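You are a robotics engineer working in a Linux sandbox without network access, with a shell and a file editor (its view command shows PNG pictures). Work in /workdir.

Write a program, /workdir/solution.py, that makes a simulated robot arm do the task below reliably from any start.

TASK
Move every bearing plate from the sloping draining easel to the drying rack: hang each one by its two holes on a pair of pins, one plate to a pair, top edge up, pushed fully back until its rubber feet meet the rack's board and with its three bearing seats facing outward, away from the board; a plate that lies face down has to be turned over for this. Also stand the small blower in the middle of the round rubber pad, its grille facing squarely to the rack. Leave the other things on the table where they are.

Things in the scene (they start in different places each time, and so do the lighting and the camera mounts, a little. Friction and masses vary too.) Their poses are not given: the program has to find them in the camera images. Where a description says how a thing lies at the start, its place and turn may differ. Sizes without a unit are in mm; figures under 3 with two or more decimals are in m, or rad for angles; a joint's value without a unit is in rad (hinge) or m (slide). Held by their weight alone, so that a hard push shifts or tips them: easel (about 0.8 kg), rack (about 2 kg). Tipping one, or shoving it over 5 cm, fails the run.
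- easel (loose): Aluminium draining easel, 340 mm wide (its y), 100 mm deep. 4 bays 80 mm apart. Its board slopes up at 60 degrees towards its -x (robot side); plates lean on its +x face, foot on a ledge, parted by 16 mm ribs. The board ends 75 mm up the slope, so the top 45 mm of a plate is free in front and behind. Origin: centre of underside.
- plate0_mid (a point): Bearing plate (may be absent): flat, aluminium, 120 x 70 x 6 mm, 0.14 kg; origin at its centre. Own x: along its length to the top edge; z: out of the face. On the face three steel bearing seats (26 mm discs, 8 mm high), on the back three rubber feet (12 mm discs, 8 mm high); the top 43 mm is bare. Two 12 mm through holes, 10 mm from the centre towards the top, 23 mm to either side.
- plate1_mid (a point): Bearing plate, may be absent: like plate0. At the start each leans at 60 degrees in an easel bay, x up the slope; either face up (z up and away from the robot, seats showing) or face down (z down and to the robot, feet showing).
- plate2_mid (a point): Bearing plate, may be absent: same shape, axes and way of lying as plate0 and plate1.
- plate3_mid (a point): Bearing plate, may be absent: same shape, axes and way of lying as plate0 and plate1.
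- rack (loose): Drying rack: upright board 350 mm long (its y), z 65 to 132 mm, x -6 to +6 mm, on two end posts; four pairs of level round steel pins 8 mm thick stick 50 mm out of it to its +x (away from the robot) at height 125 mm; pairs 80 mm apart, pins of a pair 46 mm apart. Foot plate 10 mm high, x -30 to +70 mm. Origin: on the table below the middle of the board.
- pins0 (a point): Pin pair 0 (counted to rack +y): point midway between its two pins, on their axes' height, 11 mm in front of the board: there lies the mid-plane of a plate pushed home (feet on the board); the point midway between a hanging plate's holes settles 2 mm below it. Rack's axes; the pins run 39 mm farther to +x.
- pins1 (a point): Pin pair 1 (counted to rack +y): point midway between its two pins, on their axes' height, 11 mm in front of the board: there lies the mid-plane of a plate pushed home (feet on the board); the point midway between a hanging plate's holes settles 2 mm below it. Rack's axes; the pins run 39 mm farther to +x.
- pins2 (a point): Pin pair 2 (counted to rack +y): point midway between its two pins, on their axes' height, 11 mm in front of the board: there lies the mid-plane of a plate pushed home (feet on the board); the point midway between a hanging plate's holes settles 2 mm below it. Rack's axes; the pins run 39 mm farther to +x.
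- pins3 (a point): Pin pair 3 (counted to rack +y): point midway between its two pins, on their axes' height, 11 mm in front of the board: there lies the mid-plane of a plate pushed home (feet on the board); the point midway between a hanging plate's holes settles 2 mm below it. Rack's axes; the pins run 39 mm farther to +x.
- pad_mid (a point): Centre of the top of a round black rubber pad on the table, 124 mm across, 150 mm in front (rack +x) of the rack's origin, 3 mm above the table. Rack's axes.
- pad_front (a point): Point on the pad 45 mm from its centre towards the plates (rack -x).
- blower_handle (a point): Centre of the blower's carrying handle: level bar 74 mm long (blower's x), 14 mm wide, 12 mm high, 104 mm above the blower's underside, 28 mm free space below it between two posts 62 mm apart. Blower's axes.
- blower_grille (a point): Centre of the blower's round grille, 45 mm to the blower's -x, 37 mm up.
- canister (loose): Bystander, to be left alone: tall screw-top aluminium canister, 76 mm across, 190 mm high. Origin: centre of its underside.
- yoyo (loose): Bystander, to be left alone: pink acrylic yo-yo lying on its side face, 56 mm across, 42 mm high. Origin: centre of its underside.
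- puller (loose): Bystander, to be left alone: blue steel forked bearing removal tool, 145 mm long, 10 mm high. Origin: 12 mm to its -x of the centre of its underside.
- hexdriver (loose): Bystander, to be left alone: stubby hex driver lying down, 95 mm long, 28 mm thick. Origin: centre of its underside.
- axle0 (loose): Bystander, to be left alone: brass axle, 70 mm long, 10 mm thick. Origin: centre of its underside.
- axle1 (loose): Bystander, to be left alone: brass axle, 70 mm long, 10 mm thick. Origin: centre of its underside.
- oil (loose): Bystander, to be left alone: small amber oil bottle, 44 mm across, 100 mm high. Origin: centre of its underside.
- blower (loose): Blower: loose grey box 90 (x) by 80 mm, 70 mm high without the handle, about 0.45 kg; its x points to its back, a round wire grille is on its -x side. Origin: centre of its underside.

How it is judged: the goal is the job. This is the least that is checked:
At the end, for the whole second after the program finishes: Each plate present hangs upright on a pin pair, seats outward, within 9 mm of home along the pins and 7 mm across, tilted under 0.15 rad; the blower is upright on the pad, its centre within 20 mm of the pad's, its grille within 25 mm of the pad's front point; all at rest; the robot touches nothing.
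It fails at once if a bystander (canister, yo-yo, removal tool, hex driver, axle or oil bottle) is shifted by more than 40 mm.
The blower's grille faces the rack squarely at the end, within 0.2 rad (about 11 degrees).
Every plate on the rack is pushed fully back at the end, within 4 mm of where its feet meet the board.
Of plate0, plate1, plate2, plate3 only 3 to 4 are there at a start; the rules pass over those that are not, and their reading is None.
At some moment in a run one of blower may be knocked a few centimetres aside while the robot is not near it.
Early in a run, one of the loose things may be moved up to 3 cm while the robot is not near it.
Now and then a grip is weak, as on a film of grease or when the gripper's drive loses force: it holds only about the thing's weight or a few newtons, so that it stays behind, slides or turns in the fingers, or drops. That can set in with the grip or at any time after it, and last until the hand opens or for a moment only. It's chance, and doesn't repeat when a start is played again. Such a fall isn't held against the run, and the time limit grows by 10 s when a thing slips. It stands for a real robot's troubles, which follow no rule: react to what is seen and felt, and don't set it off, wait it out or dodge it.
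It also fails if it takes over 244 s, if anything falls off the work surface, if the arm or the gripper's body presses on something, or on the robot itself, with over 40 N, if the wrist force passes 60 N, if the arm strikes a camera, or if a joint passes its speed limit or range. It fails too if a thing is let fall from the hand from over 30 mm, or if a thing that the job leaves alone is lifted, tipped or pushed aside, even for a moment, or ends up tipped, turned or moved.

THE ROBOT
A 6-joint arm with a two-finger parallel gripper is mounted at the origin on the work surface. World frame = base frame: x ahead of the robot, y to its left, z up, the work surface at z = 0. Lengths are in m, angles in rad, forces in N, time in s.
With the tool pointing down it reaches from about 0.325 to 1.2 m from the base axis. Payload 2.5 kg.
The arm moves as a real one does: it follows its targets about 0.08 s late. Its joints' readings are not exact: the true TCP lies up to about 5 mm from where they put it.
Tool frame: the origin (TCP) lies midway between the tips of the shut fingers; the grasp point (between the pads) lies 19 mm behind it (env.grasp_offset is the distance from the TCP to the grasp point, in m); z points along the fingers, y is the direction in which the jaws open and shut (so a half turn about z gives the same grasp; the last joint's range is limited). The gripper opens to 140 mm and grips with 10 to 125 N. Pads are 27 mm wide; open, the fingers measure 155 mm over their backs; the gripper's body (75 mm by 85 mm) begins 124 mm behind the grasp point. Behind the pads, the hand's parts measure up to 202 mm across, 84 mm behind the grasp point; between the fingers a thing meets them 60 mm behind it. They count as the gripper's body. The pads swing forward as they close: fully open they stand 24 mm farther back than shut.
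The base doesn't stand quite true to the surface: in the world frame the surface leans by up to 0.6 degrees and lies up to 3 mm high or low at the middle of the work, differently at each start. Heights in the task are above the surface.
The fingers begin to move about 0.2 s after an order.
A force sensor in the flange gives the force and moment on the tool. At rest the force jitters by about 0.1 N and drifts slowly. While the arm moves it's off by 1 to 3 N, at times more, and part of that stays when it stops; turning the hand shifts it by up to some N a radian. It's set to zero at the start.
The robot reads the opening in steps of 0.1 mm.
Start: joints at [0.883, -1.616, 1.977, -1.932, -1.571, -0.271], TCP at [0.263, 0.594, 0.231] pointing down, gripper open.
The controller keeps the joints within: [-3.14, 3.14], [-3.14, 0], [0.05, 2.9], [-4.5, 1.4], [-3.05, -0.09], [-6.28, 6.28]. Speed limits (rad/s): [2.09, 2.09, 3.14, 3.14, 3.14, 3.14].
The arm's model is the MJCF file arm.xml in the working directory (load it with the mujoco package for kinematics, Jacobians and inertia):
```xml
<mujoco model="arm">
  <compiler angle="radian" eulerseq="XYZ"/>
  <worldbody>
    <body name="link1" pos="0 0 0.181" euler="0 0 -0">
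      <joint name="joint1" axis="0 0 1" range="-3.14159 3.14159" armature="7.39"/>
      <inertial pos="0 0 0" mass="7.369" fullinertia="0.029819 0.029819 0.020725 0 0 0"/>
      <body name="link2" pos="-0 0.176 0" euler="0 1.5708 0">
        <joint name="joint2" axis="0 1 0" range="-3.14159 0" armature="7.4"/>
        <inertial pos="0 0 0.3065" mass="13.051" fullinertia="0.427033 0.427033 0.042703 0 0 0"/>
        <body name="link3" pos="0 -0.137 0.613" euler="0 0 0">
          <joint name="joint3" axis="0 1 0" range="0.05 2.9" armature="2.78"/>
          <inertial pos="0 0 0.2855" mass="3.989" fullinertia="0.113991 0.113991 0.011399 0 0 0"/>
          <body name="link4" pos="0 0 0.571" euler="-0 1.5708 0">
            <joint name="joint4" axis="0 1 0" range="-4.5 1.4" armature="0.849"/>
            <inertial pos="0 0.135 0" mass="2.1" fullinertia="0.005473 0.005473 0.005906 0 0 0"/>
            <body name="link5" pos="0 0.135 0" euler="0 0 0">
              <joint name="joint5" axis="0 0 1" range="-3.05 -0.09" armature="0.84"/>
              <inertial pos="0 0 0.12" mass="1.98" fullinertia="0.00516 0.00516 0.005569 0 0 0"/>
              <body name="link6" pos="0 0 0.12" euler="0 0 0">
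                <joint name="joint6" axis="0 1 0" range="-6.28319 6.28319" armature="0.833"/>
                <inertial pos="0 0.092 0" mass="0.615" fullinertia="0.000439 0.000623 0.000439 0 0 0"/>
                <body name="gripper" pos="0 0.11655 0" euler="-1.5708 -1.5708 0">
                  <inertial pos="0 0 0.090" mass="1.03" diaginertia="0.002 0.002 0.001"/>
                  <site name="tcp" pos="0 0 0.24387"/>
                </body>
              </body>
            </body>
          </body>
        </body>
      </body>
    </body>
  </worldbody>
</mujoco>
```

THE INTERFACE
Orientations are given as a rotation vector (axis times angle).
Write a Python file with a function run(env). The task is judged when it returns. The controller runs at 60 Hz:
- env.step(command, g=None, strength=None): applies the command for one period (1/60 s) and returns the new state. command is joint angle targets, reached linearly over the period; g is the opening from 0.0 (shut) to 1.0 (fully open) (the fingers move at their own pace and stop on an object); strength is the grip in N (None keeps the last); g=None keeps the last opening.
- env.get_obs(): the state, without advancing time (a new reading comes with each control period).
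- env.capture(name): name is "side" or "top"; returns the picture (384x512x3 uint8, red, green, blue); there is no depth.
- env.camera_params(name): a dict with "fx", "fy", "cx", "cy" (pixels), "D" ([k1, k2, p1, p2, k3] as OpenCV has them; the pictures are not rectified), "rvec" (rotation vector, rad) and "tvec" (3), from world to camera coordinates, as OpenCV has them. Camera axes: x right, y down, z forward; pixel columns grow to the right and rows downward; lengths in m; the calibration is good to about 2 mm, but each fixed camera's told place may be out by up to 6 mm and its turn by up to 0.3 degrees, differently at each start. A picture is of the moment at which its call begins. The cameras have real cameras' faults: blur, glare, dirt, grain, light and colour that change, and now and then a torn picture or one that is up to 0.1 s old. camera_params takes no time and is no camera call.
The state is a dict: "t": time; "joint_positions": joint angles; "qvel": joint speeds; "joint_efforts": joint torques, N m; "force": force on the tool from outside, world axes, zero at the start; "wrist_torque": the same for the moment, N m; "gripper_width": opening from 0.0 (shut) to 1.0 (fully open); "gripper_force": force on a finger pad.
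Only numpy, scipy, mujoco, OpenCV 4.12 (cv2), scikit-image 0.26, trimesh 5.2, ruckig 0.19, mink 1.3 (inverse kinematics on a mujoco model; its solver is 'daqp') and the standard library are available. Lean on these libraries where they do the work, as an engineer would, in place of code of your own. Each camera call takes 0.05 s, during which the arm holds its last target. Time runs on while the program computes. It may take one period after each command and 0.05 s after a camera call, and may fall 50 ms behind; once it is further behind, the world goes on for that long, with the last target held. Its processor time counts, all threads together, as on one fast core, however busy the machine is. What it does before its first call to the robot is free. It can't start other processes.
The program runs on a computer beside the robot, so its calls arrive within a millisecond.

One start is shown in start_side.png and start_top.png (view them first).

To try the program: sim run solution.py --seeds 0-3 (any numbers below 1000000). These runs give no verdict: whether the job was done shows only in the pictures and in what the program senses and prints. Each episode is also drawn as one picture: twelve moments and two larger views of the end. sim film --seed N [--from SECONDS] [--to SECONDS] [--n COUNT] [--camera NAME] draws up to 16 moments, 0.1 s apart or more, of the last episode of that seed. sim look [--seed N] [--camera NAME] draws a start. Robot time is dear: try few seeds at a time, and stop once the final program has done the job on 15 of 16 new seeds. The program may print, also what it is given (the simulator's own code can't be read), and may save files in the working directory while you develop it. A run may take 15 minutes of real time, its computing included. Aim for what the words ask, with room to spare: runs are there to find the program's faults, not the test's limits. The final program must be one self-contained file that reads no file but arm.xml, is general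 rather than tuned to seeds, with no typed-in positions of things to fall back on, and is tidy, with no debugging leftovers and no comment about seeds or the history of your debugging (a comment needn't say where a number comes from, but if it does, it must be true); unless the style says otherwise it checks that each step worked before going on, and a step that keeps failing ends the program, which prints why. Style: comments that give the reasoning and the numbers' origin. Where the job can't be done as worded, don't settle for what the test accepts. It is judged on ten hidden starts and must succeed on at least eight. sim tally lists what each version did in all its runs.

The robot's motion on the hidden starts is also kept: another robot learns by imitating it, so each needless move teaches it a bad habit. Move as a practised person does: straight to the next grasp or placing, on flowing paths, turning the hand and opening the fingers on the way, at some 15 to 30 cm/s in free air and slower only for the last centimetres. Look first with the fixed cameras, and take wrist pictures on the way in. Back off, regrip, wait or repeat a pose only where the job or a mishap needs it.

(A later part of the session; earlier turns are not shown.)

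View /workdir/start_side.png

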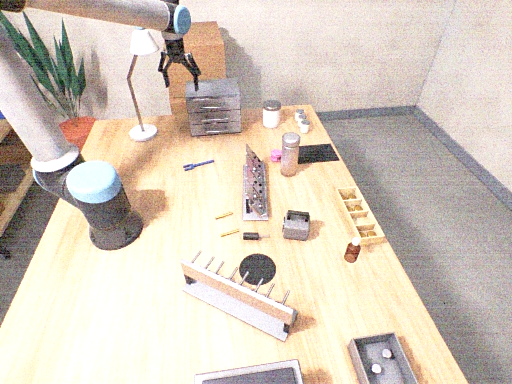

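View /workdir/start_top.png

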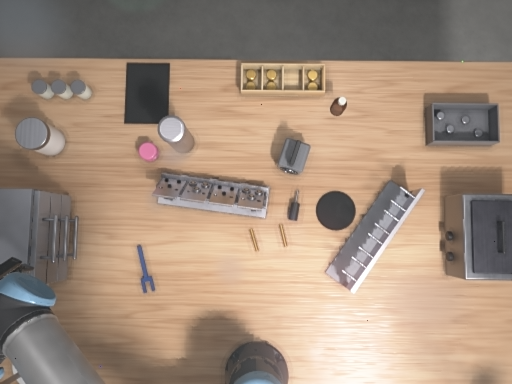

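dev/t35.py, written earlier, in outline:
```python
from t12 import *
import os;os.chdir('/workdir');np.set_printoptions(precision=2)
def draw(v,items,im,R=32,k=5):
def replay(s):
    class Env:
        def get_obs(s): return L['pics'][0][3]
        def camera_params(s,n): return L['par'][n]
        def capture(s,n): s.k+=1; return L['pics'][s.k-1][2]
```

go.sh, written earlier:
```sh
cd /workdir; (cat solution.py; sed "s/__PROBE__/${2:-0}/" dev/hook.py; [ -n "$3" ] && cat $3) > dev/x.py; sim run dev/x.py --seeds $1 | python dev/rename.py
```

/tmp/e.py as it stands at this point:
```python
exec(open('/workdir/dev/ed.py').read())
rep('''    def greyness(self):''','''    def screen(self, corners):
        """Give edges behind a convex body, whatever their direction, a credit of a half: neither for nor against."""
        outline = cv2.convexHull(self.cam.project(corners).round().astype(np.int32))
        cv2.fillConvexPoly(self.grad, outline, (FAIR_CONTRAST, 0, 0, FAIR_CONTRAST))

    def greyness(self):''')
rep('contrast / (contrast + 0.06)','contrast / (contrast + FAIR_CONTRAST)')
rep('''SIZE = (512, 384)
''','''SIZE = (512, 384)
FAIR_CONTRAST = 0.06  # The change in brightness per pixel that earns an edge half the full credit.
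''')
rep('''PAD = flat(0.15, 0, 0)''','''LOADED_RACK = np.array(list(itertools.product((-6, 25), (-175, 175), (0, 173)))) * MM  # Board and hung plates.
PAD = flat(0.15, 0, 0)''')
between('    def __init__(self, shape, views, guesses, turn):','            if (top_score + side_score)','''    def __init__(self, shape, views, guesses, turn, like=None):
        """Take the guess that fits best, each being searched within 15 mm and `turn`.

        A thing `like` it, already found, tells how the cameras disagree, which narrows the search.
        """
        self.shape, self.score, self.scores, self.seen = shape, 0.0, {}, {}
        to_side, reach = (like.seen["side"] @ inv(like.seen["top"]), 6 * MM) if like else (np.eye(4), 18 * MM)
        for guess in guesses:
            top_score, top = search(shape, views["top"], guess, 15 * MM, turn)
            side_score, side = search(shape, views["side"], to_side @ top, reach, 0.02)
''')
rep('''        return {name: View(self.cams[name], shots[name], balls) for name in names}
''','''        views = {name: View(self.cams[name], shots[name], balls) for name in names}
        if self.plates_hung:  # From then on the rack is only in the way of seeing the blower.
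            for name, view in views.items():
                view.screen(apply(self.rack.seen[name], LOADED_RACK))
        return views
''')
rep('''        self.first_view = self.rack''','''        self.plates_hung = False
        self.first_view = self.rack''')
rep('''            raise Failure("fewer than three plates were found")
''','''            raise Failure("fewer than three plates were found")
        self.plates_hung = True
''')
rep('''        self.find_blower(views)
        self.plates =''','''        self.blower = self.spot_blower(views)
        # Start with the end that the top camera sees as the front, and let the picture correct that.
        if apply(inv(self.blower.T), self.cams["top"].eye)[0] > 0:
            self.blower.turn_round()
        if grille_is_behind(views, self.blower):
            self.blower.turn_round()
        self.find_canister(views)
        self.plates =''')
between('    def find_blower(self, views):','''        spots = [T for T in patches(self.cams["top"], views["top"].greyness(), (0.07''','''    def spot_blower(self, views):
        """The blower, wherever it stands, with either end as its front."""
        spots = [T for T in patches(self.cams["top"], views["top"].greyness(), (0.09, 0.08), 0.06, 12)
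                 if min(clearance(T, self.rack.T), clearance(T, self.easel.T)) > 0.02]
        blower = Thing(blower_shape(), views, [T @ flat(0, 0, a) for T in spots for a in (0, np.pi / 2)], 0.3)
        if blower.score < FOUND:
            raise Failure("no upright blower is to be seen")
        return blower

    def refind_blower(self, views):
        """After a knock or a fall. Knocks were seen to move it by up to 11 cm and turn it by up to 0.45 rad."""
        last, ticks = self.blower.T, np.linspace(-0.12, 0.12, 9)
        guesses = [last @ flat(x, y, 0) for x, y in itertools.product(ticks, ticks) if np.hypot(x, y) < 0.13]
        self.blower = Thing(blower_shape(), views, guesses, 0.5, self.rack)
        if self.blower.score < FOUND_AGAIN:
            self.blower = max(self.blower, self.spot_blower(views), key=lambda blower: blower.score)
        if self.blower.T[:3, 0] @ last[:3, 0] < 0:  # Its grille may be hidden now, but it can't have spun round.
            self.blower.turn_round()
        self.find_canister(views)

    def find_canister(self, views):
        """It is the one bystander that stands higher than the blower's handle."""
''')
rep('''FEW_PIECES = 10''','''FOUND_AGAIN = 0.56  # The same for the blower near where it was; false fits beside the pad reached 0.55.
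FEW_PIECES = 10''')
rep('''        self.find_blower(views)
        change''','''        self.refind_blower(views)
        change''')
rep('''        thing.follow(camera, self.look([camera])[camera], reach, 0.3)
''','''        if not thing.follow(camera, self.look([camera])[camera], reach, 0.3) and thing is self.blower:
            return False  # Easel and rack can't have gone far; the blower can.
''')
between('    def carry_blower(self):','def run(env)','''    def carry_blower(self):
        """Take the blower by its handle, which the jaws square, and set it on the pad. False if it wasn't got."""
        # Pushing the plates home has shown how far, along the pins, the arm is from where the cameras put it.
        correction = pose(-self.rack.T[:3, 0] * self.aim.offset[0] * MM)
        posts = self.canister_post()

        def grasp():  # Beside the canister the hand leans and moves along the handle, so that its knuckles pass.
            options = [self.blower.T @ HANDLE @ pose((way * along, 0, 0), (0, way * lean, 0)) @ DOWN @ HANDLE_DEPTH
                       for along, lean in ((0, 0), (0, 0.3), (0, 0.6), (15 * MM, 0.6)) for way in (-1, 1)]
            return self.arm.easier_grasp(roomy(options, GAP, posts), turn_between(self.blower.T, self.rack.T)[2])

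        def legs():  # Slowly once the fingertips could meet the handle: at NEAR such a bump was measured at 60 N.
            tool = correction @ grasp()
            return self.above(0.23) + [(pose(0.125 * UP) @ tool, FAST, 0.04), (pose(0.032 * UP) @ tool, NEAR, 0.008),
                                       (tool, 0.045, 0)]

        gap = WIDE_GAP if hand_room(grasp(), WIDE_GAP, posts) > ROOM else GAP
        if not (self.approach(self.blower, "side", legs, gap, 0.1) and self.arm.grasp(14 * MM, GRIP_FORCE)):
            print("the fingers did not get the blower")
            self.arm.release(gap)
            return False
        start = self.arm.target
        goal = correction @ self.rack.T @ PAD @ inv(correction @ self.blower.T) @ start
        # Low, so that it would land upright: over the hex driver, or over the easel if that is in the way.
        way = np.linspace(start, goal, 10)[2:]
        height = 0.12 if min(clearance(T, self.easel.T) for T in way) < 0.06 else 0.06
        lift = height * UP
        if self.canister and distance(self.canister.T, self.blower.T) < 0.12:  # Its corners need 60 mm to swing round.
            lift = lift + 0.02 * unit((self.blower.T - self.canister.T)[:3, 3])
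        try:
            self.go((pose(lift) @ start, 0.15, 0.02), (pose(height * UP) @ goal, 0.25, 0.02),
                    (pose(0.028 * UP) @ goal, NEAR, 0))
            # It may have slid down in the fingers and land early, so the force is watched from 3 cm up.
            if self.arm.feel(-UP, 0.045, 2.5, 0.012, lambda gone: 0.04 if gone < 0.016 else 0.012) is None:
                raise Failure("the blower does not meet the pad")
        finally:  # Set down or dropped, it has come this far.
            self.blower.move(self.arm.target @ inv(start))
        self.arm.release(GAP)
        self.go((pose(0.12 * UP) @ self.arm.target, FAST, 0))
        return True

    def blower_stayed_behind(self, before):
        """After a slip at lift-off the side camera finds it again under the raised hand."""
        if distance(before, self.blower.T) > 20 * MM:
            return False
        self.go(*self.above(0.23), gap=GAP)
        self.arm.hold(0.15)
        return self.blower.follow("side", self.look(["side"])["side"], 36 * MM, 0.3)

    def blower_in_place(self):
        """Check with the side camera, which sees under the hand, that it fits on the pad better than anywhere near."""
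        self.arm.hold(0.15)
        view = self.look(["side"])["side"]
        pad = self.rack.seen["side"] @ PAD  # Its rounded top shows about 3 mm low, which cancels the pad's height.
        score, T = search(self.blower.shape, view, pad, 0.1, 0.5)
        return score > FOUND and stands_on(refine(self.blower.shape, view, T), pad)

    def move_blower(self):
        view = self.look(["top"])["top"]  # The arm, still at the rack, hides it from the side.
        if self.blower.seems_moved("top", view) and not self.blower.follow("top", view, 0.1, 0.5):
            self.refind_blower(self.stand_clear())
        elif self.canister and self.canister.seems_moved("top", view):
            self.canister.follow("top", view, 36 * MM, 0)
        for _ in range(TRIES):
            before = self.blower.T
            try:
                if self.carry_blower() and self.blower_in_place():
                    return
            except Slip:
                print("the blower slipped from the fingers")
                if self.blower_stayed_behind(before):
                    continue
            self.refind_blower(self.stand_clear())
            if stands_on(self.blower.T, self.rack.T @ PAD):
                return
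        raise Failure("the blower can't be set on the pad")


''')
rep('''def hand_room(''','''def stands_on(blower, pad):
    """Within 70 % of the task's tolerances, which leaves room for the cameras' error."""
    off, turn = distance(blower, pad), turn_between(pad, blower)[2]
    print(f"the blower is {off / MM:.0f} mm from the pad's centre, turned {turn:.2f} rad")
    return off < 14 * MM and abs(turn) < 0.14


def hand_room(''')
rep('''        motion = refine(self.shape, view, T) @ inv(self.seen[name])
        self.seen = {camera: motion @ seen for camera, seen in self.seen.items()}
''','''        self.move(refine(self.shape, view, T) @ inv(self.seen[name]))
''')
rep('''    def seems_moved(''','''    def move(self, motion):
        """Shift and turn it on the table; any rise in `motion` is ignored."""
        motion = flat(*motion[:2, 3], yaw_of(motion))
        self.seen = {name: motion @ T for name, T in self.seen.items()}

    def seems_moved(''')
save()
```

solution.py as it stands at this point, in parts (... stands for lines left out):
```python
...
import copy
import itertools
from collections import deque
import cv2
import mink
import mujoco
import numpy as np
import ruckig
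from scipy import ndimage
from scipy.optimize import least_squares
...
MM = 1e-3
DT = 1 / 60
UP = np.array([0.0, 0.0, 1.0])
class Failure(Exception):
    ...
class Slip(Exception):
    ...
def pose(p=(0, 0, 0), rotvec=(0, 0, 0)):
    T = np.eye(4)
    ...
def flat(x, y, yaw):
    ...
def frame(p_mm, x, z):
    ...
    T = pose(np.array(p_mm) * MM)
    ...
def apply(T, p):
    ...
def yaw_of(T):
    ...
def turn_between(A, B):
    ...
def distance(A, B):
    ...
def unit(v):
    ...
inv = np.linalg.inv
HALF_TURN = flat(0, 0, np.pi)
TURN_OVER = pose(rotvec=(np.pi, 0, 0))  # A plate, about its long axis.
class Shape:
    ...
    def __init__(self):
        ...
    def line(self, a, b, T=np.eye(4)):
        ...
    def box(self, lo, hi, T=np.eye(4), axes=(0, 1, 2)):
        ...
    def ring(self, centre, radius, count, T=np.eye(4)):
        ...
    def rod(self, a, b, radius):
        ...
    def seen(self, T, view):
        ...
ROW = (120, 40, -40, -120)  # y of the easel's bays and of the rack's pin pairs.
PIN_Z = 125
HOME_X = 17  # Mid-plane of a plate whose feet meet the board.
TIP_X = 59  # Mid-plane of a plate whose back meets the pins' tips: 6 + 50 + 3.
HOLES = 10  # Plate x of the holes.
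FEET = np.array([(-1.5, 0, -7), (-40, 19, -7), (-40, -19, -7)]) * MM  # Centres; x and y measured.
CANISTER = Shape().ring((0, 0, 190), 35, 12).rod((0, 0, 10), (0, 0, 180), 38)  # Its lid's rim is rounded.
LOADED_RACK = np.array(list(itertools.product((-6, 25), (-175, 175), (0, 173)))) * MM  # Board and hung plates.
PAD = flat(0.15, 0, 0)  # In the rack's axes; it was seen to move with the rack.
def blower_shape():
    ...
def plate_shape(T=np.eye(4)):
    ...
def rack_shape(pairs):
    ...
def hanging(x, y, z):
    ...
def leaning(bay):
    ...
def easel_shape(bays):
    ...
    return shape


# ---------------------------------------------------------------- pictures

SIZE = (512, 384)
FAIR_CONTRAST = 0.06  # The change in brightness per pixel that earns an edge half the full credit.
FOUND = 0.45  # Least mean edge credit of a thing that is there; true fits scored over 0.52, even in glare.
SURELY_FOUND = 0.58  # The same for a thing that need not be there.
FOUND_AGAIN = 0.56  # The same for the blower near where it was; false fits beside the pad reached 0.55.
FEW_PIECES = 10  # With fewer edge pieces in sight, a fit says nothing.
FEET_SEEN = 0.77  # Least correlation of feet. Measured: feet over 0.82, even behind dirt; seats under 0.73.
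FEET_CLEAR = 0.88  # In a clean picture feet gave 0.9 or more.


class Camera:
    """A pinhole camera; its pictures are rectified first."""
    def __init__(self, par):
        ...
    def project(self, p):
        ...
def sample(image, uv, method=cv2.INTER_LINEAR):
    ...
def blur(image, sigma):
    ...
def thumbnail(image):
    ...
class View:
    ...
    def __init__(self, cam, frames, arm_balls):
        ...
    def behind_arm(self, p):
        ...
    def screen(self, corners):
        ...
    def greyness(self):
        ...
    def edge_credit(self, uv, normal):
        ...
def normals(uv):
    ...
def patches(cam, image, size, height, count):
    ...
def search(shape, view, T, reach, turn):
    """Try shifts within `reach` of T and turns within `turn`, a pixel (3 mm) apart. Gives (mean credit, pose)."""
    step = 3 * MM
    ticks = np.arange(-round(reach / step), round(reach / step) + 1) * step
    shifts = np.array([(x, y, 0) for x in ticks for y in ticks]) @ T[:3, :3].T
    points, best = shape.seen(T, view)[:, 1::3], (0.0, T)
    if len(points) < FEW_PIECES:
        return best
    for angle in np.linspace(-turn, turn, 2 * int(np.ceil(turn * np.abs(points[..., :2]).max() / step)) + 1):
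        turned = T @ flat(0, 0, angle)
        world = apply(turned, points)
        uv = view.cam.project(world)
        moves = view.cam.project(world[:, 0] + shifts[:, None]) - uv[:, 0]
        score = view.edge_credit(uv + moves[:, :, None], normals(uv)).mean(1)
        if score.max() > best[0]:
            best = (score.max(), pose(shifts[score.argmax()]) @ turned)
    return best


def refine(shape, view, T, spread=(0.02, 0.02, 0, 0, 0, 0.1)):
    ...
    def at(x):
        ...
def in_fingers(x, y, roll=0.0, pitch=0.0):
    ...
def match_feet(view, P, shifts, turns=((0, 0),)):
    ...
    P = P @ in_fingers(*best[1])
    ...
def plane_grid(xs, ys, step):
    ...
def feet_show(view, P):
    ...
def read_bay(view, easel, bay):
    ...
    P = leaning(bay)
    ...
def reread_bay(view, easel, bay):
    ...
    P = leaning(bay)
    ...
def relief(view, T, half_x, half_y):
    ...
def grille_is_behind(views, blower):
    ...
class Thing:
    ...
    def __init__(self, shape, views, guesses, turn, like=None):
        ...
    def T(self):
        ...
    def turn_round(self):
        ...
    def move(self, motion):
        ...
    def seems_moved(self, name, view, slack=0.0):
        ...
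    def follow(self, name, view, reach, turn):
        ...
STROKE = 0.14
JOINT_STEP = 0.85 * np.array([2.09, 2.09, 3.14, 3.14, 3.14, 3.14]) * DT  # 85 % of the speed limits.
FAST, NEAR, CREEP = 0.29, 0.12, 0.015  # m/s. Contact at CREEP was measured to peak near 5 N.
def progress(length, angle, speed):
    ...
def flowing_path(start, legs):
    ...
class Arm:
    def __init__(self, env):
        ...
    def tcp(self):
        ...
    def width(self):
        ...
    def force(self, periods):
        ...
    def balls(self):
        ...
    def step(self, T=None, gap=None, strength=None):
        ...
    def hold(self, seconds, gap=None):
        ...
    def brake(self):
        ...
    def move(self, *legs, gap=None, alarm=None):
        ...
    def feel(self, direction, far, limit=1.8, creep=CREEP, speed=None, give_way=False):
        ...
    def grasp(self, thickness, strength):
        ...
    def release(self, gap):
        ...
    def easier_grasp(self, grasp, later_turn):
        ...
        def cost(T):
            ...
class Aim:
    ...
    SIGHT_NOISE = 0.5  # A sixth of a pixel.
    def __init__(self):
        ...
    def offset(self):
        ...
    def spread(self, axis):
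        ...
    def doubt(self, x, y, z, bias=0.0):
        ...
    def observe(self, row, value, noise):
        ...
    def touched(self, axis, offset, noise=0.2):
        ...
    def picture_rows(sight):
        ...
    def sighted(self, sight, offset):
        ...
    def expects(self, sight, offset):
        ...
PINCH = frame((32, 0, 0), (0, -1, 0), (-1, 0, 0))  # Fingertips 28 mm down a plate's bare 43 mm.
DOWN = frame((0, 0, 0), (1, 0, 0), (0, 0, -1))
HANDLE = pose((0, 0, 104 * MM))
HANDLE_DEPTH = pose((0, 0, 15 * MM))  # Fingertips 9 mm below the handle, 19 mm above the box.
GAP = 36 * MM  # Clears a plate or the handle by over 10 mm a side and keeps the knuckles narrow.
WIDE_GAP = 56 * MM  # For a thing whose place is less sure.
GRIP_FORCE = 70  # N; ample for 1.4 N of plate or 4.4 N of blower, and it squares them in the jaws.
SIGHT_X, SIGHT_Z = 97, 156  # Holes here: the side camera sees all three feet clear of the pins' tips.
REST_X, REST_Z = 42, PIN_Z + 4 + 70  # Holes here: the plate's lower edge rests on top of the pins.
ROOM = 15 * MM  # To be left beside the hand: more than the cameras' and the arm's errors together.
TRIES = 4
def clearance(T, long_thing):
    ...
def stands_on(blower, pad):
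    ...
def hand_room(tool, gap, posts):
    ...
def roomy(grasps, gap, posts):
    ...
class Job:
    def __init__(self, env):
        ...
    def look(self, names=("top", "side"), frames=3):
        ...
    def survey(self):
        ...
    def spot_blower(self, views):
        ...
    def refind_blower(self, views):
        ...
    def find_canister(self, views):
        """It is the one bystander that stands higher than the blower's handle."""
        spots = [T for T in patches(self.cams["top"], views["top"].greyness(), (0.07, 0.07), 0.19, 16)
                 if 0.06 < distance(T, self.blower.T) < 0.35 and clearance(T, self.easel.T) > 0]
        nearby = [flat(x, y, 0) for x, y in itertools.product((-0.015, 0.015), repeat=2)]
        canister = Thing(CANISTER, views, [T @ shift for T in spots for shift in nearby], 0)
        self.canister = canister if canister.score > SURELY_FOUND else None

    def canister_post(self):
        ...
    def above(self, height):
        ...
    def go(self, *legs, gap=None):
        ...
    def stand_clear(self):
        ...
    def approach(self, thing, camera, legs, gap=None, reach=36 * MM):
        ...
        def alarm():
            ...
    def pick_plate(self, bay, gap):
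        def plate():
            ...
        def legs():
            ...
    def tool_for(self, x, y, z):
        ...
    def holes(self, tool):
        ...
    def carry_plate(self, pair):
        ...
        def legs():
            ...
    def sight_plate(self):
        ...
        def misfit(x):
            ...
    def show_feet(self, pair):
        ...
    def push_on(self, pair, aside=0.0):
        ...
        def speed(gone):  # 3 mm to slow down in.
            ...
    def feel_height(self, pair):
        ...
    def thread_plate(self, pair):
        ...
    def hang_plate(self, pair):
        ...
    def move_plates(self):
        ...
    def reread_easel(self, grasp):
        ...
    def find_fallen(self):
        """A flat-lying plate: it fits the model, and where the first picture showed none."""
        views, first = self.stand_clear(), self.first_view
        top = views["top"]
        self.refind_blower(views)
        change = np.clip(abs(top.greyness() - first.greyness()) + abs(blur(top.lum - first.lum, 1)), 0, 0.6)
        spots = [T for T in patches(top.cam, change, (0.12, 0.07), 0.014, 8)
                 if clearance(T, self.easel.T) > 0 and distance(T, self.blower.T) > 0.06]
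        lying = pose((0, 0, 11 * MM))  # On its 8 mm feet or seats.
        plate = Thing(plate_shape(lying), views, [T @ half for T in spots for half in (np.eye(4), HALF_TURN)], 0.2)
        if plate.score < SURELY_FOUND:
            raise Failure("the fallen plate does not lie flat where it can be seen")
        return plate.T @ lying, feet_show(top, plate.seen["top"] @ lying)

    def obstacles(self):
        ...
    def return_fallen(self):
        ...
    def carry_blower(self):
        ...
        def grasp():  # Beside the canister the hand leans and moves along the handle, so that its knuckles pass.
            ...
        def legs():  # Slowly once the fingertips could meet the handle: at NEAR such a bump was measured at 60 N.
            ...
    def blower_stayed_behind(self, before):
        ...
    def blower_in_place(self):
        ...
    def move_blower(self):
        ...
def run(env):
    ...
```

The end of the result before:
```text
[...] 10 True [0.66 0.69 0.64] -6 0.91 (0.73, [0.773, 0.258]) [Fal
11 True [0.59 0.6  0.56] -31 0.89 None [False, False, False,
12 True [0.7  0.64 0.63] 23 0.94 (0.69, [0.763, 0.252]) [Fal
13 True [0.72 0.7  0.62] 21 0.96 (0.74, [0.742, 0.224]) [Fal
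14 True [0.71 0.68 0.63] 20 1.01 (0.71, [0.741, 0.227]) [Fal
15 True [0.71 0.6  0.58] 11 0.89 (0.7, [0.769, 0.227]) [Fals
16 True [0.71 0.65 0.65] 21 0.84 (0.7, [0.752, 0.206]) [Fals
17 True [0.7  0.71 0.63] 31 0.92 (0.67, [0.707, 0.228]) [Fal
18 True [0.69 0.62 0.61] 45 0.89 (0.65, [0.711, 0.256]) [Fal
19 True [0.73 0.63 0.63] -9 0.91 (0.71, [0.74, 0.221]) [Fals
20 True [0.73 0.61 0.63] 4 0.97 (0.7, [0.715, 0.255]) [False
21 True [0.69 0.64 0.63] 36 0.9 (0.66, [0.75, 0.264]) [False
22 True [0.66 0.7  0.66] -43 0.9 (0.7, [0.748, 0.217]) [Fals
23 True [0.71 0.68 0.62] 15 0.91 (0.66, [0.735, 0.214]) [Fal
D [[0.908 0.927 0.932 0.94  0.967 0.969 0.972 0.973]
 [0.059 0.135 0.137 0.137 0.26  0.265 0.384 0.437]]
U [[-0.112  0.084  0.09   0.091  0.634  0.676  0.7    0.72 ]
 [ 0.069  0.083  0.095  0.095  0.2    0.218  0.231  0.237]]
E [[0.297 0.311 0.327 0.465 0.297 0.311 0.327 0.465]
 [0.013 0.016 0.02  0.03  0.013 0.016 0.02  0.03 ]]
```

```bash
cd /workdir && cat > /tmp/e.py <<'E'
exec(open('/workdir/dev/ed.py').read())
rep('FOUND_AGAIN = 0.56  # The same for the blower near where it was; false fits beside the pad reached 0.55.','FOUND_AGAIN = 0.57  # The same for the blower near the pad, where true fits scored 0.59 or more, false up to 0.56.')
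rep('return score > FOUND and stands_on','return score > FOUND_AGAIN and stands_on')
save()
E
python /tmp/e.py; bash dev/go.sh 100,105,106 | grep -v -E "pick_plate|sight_plate|push_on.*True|drawn"; bash dev/go.sh 10,22 0 dev/drop.py | grep -v -E "sight_plate|push_on.*True"
```

```text
seed 100: ran (59.03 s, 0.7 s of it while the program computed)
  peaks (forces smoothed over 0.04 s; joint_speed as a share of its limit): {'wrist_N': 6.12, 'joint_speed': 0.58}
  printed:
    0.0 survey []  aim [0. 0. 0. 0. 1.] w140.0
    9.4 feel_height [120]  aim [ 0.   0.  -4.2  0.   1. ] w3.2
       follow ['blower'] [47.6  2.2] -0.011 True
    the blower is 13 mm from the pad's centre, turned -0.00 rad
    53.3 move_blower []  aim [-7.   4.5 -3.3 -0.1  0.8] w36.0
    END t 53.3
    VERDICT blower [-2.  -4.2] -0.011
    FILE 1799221054300402626
seed 105: ran (66.87 s, 1.92 s of it while the program computed)
  peaks (forces smoothed over 0.04 s; joint_speed as a share of its limit): {'wrist_N': 12.14, 'joint_speed': 0.58}
  printed:
    0.0 survey []  aim [0. 0. 0. 0. 1.] w140.0
    10.2 feel_height [120]  aim [ 0.   0.  -1.5  0.   1. ] w3.4
    the blower is 50 mm from the pad's centre, turned -0.03 rad
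    the blower is 2 mm from the pad's centre, turned -0.01 rad
    64.1 move_blower []  aim [ 5.7  2.  -1.   0.2  1.5] w36.0
    END t 64.1
    VERDICT blower [-2.3 -3.1] -0.047
    FILE 1799221067911518080
seed 106: ran (67.08 s, 1.29 s of it while the program computed)
  peaks (forces smoothed over 0.04 s; joint_speed as a share of its limit): {'wrist_N': 11.87, 'joint_speed': 0.52}
  printed:
    0.0 survey []  aim [0. 0. 0. 0. 1.] w140.0
    9.7 feel_height [120]  aim [0. 0. 3. 0. 1.] w3.4
    31.7 push_on [-40] False aim [-0.4 -9.7  2.5 -0.3  0.4] w3.4
    the holes miss the pins
    35.1 feel_height [-40]  aim [-0.4 -9.7  1.  -0.3  0.4] w3.4
    the blower is 45 mm from the pad's centre, turned -0.01 rad
    the blower is 40 mm from the pad's centre, turned -0.03 rad
    the blower is 7 mm from the pad's centre, turned 0.01 rad
    61.4 move_blower []  aim [-0.4 -9.5  1.  -0.2  1. ] w36.0
    END t 61.4
    VERDICT blower [ 1.  -0.9] -0.017
    FILE 1799221063490483503
3 run
seed 10: ran (130.66 s, 3.27 s of it while the program computed)
  peaks (forces smoothed over 0.04 s; joint_speed as a share of its limit): {'wrist_N': 13.16, 'joint_speed': 0.8}
  printed:
    0.0 survey []  aim [0. 0. 0. 0. 1.] w140.0
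    3.2 pick_plate [120, 0.036000000000000004] True aim [0. 0. 0. 0. 1.] w3.5
    9.8 feel_height [120]  aim [0.  0.  1.8 0.  1. ] w3.5
    17.9 pick_plate [40, 0.036000000000000004] True aim [ 2.4 -5.5  1.8  0.1  1.2] w3.5
    INJECT 75
    19.8 SLIP in carry_plate [0.401 0.126 0.292]
    the plate slipped from the fingers
    25.7 pick_plate [-40, 0.056] True aim [ 2.4 -5.5  1.8  0.1  1.2] w3.5
    37.0 pick_plate [-120, 0.056] True aim [3.2 6.1 0.8 0.  1.3] w3.1
    the plate may have shifted in the fingers
       shift [-7.4 14.6  0. ] [ 0.     0.    -0.085] weak False
    44.2 feel_height [-40]  aim [ 2.5  5.8  0.  -0.   1.1] w3.1
    52.2 find_fallen []  aim [ 2.2  5.7 -0.1  0.   1.4] w36.0
    69.4 return_fallen []  aim [ 2.2  5.7 -0.1  0.   1.4] w96.0
    72.5 pick_plate [-40, 0.056] True aim [3.2 6.1 0.8 0.  1.3] w3.3
    the plate may have shifted in the fingers
       shift [-1.5  2.5  0. ] [0. 0. 0.] weak True
    80.1 feel_height [-120]  aim [2.2 5.8 0.7 0.  1.1] w3.3
    INJECT blower
    the blower slipped from the fingers
    the blower is 152 mm from the pad's centre, turned -0.43 rad
    the fingers did not get the blower
    the blower is 149 mm from the pad's centre, turned -0.40 rad
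    the fingers did not get the blower
    the blower is 149 mm from the pad's centre, turned -0.42 rad
    the fingers did not get the blower
    the blower is 149 mm from the pad's centre, turned -0.40 rad
    stopped: the blower can't be set on the pad
    END t 127.7
    VERDICT blower [16.2 10.7] -0.093
    FILE 1799221526727725713
seed 22: ran (50.49 s, 1.14 s of it while the program computed)
  peaks (forces smoothed over 0.04 s; joint_speed as a share of its limit): {'wrist_N': 4.68, 'joint_speed': 0.46}
  printed:
    0.0 survey []  aim [0. 0. 0. 0. 1.] w140.0
    3.6 pick_plate [120, 0.036000000000000004] True aim [0. 0. 0. 0. 1.] w3.2
    something seems to have moved; looking again
       follow ['rack'] [-10.7  12.1] 0.001 True
    9.8 feel_height [120]  aim [ 0.   0.  -3.7  0.   1. ] w3.2
    17.4 pick_plate [40, 0.036000000000000004] True aim [-1.6 -3.6 -3.7  0.1  1.3] w3.2
    INJECT 75
    19.2 SLIP in carry_plate [0.495 0.059 0.29 ]
    the plate slipped from the fingers
    25.9 pick_plate [-40, 0.056] True aim [-1.6 -3.6 -3.7  0.1  1.3] w3.2
    36.5 pick_plate [-120, 0.056] True aim [-0.1  0.7 -3.3  0.1  1.7] w3.2
    stopped: the fallen plate does not lie flat where it can be seen
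    END t 47.7
    VERDICT blower [17.  16.6] -0.237
    FILE 1799221250001119325
seed 10 drawn, picture: /workdir/pics/film_87_10.png
seed 22 drawn, picture: /workdir/pics/film_87_22.png
2 run
```

View /workdir/pics/film_87_10.png

View /workdir/pics/film_87_22.png

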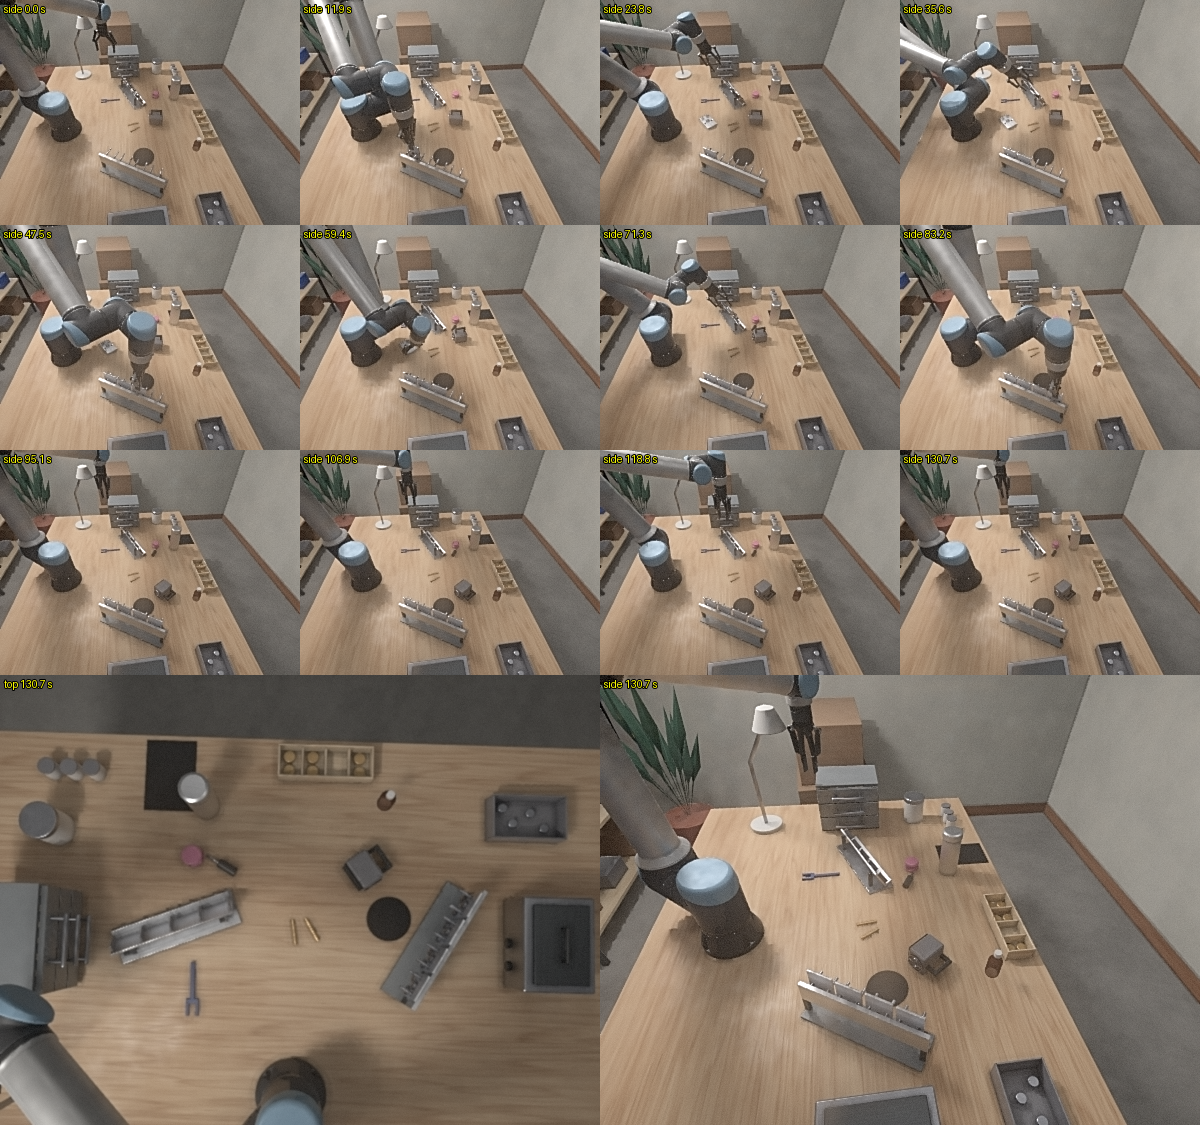

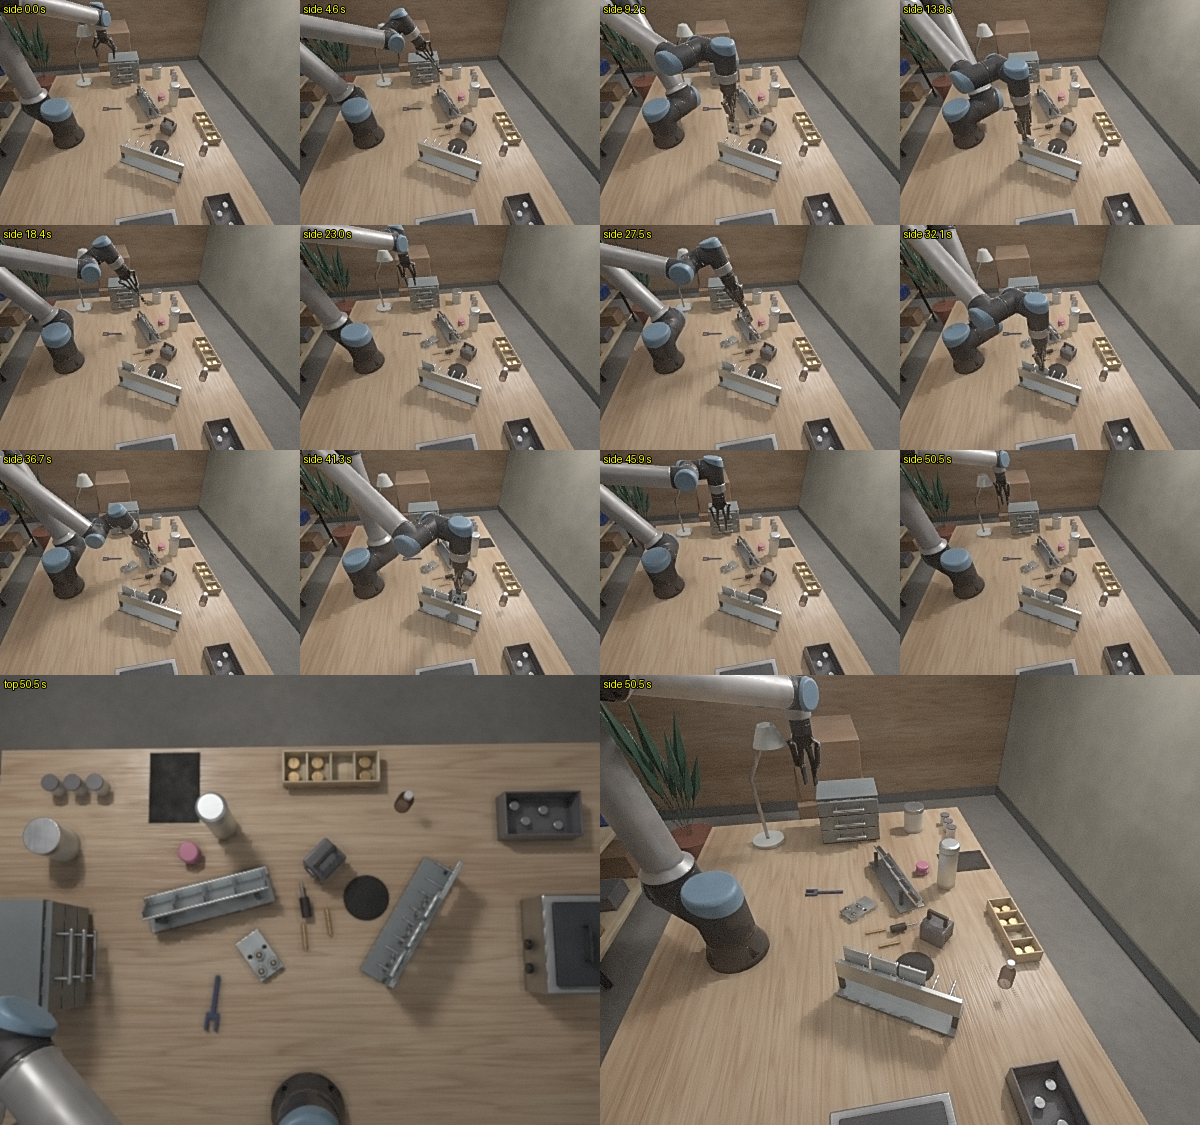

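```bash
cd /workdir/dev && cat > t39.py <<'E'
from t35 import *
np.set_printoptions(precision=2)
for s in (22,10,12,20,4):
    L,J,G,V=replay(s);P=[p for p in L['pics'] if p[0]=='find_fallen'][:6]
    if not P: continue
    J.rack.seen=L['ev'][-1]['rack'];views={'top':V(P[:3]),'side':V(P[3:])};top=views['top'];first=J.first_view;J.refind_blower(views)
    change = np.clip(abs(top.greyness() - first.greyness()) + abs(blur(top.lum - first.lum, 1)), 0, 0.6)
    spots = [T for T in patches(top.cam, change, (0.12, 0.07), 0.014, 8) if clearance(T, J.easel.T) > 0 and distance(T, J.blower.T) > 0.06]
    lying=pose((0,0,.011));print(s,sh(J.blower.T))
    for T in spots:
        o=[]
        for like in(None,J.rack):
            for h in(np.eye(4),HALF_TURN):
                t=Thing(plate_shape(lying),views,[T@h],.2,like);o+=[round(t.score,2),np.array(list(t.scores.values()))]
        print('  ',sh(T),*o)
E
OMP_NUM_THREADS=1 python t39.py
```

```text
22 [639.91 -48.38  -0.75]
   [392.   124.     0.51] 0.57 [0.5  0.63] 0.5 [0.41 0.59] 0.57 [0.5  0.63] 0.5 [0.41 0.59]
   [218.   646.    -0.11] 0.25 [0.25 0.25] 0.3 [0.35 0.25] 0.23 [0.25 0.2 ] 0.3 [0.35 0.25]
   [ 524.   -134.      0.72] 0.46 [0.38 0.54] 0.44 [0.38 0.5 ] 0.42 [0.38 0.45] 0.39 [0.38 0.4 ]
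   [452.   130.    -1.36] 0.41 [0.37 0.46] 0.38 [0.31 0.44] 0.41 [0.37 0.44] 0.36 [0.31 0.41]
   [ 494.   -332.     -0.53] 0.4 [0.44 0.35] 0.37 [0.43 0.32] 0.39 [0.44 0.34] 0.37 [0.43 0.32]
   [ 578.   -206.      0.72] 0.45 [0.42 0.49] 0.41 [0.37 0.45] 0.45 [0.42 0.47] 0.39 [0.37 0.4 ]
   [422.   292.     1.55] 0.3 [0.25 0.35] 0.36 [0.28 0.44] 0.29 [0.25 0.33] 0.36 [0.28 0.44]
10 [627.91  87.17   0.15]
   [266.    40.    -0.95] 0.62 [0.64 0.59] 0.54 [0.48 0.6 ] 0.62 [0.64 0.59] 0.54 [0.48 0.6 ]
   [590.     4.    -0.53] 0.27 [0.24 0.3 ] 0.26 [0.21 0.32] 0.26 [0.24 0.29] 0.26 [0.21 0.32]
   [212.  646.    0.3] 0.29 [0.35 0.22] 0.35 [0.43 0.27] 0.28 [0.35 0.21] 0.3 [0.43 0.18]
12 [692.89 -21.48   0.4 ]
   [ 626.   -134.     -0.32] 0.74 [0.71 0.77] 0.58 [0.53 0.64] 0.74 [0.71 0.77] 0.58 [0.53 0.63]
   [212.   634.    -0.11] 0.09 [0.   0.19] 0.3 [0.33 0.26] 0.09 [0.   0.18] 0.26 [0.33 0.2 ]
20 [640.91  32.99   0.11]
   [ 596.   -290.     -1.15] 0.59 [0.59 0.59] 0.73 [0.73 0.73] 0.59 [0.59 0.59] 0.73 [0.73 0.74]
   [200.   610.    -0.11] 0.16 [0.   0.31] 0.31 [0.3  0.32] 0.13 [0.   0.27] 0.29 [0.3  0.28]
   [ 566.   -506.     -0.32] 0.44 [0.53 0.34] 0.48 [0.55 0.41] 0.43 [0.53 0.34] 0.45 [0.55 0.35]
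   [ 470.   -314.     -0.53] 0.5 [0.39 0.61] 0.49 [0.4  0.58] 0.5 [0.39 0.61] 0.49 [0.4  0.58]
   [ 566.   -236.     -0.95] 0.44 [0.42 0.45] 0.51 [0.51 0.51] 0.41 [0.42 0.41] 0.5 [0.51 0.49]
   [ 290.   -410.     -1.57] 0.38 [0.4  0.35] 0.27 [0.28 0.27] 0.35 [0.4  0.29] 0.25 [0.28 0.22]
   [ 284.   -476.      1.35] 0.19 [0.19 0.19] 0.21 [0.21 0.21] 0.17 [0.19 0.15] 0.2 [0.21 0.19]
   [ 416.   -284.     -0.53] 0.44 [0.31 0.57] 0.46 [0.34 0.58] 0.42 [0.31 0.53] 0.45 [0.34 0.57]
4 [657.09  77.87   0.59]
   [608.   -56.    -1.57] 0.7 [0.7 0.7] 0.56 [0.55 0.56] 0.7 [0.7  0.69] 0.55 [0.55 0.54]
   [542.  -26.    0.1] 0.51 [0.45 0.57] 0.51 [0.47 0.54] 0.51 [0.45 0.56] 0.49 [0.47 0.51]
   [206.   646.    -0.11] 0.09 [0.   0.18] 0.3 [0.36 0.23] 0.09 [0.   0.18] 0.29 [0.36 0.22]
   [ 326.   -242.      0.93] 0.46 [0.47 0.45] 0.45 [0.44 0.46] 0.42 [0.47 0.36] 0.44 [0.44 0.44]
   [ 554.   -464.     -0.74] 0.43 [0.49 0.36] 0.43 [0.45 0.4 ] 0.42 [0.49 0.36] 0.41 [0.45 0.37]
   [ 422.   -350.     -0.74] 0.38 [0.47 0.3 ] 0.39 [0.48 0.29] 0.38 [0.47 0.3 ] 0.39 [0.48 0.29]
```

```bash
cd /workdir && cat > /tmp/e.py <<'E'
exec(open('/workdir/dev/ed.py').read())
between('FOUND = 0.45','FEW_PIECES','''# Least mean edge credit, over both cameras, for a fit to be believed. Measured scores:
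FOUND = 0.45  # Rack, easel and blower at the start gave over 0.52, even in glare.
FOUND_AGAIN = 0.57  # The blower near the pad gave 0.59 or more, false fits there up to 0.56.
PLATE_FOUND = 0.54  # Fallen plates gave 0.57 or more, false fits up to 0.51.
CANISTER_FOUND = 0.58  # It gave 0.63 or more.
''')
rep('canister.score > SURELY_FOUND','canister.score > CANISTER_FOUND')
rep('plate.score < SURELY_FOUND','plate.score < PLATE_FOUND')
rep('# Least mean edge credit, over both cameras, for a fit','# Least mean edge credit for a fit')
save()
E
python /tmp/e.py; grep -n SURELY solution.py; sim run solution.py --seeds 110-117
```

```text
seed 110: ran (57.42 s, 0.67 s of it while the program computed)
  peaks (forces smoothed over 0.04 s; joint_speed as a share of its limit): {'wrist_N': 9.06, 'joint_speed': 0.48}
  printed:
    the blower is 1 mm from the pad's centre, turned -0.00 rad
seed 111: ran (43.14 s, 0.59 s of it while the program computed)
  peaks (forces smoothed over 0.04 s; joint_speed as a share of its limit): {'wrist_N': 7.58, 'joint_speed': 0.72}
  printed:
    the blower is 9 mm from the pad's centre, turned -0.01 rad
seed 112: ran (44.5 s, 0.57 s of it while the program computed)
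  peaks (forces smoothed over 0.04 s; joint_speed as a share of its limit): {'wrist_N': 11.93, 'joint_speed': 0.59}
  printed:
    the blower is 3 mm from the pad's centre, turned -0.00 rad
seed 113: ran (43.42 s, 0.52 s of it while the program computed)
  peaks (forces smoothed over 0.04 s; joint_speed as a share of its limit): {'wrist_N': 8.35, 'joint_speed': 0.55}
  printed:
    the blower is 7 mm from the pad's centre, turned -0.01 rad
seed 114: ran (59.93 s, 0.67 s of it while the program computed)
  peaks (forces smoothed over 0.04 s; joint_speed as a share of its limit): {'wrist_N': 6.76, 'joint_speed': 0.81}
  printed:
    the plate may have shifted in the fingers
    the blower is 4 mm from the pad's centre, turned 0.02 rad
seed 115: ran (59.53 s, 0.62 s of it while the program computed)
  peaks (forces smoothed over 0.04 s; joint_speed as a share of its limit): {'wrist_N': 9.11, 'joint_speed': 0.67}
  printed:
    the plate may have shifted in the fingers
    the blower is 3 mm from the pad's centre, turned -0.02 rad
seed 116: ran (59.39 s, 0.61 s of it while the program computed)
  peaks (forces smoothed over 0.04 s; joint_speed as a share of its limit): {'wrist_N': 9.05, 'joint_speed': 0.55}
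  printed:
    the plate may have shifted in the fingers
    something seems to have moved; looking again
    the blower is 3 mm from the pad's centre, turned -0.02 rad
seed 117: ran (57.34 s, 0.66 s of it while the program computed)
  peaks (forces smoothed over 0.04 s; joint_speed as a share of its limit): {'wrist_N': 7.14, 'joint_speed': 0.59}
  printed:
    the blower is 4 mm from the pad's centre, turned 0.00 rad
seed 110 drawn, picture: /workdir/pics/film_95_110.png
seed 111 drawn, picture: /workdir/pics/film_95_111.png
seed 112 drawn, picture: /workdir/pics/film_95_112.png
seed 113 drawn, picture: /workdir/pics/film_95_113.png
seed 114 drawn, picture: /workdir/pics/film_95_114.png
seed 115 drawn, picture: /workdir/pics/film_95_115.png
seed 116 drawn, picture: /workdir/pics/film_95_116.png
seed 117 drawn, picture: /workdir/pics/film_95_117.png
8 run
```

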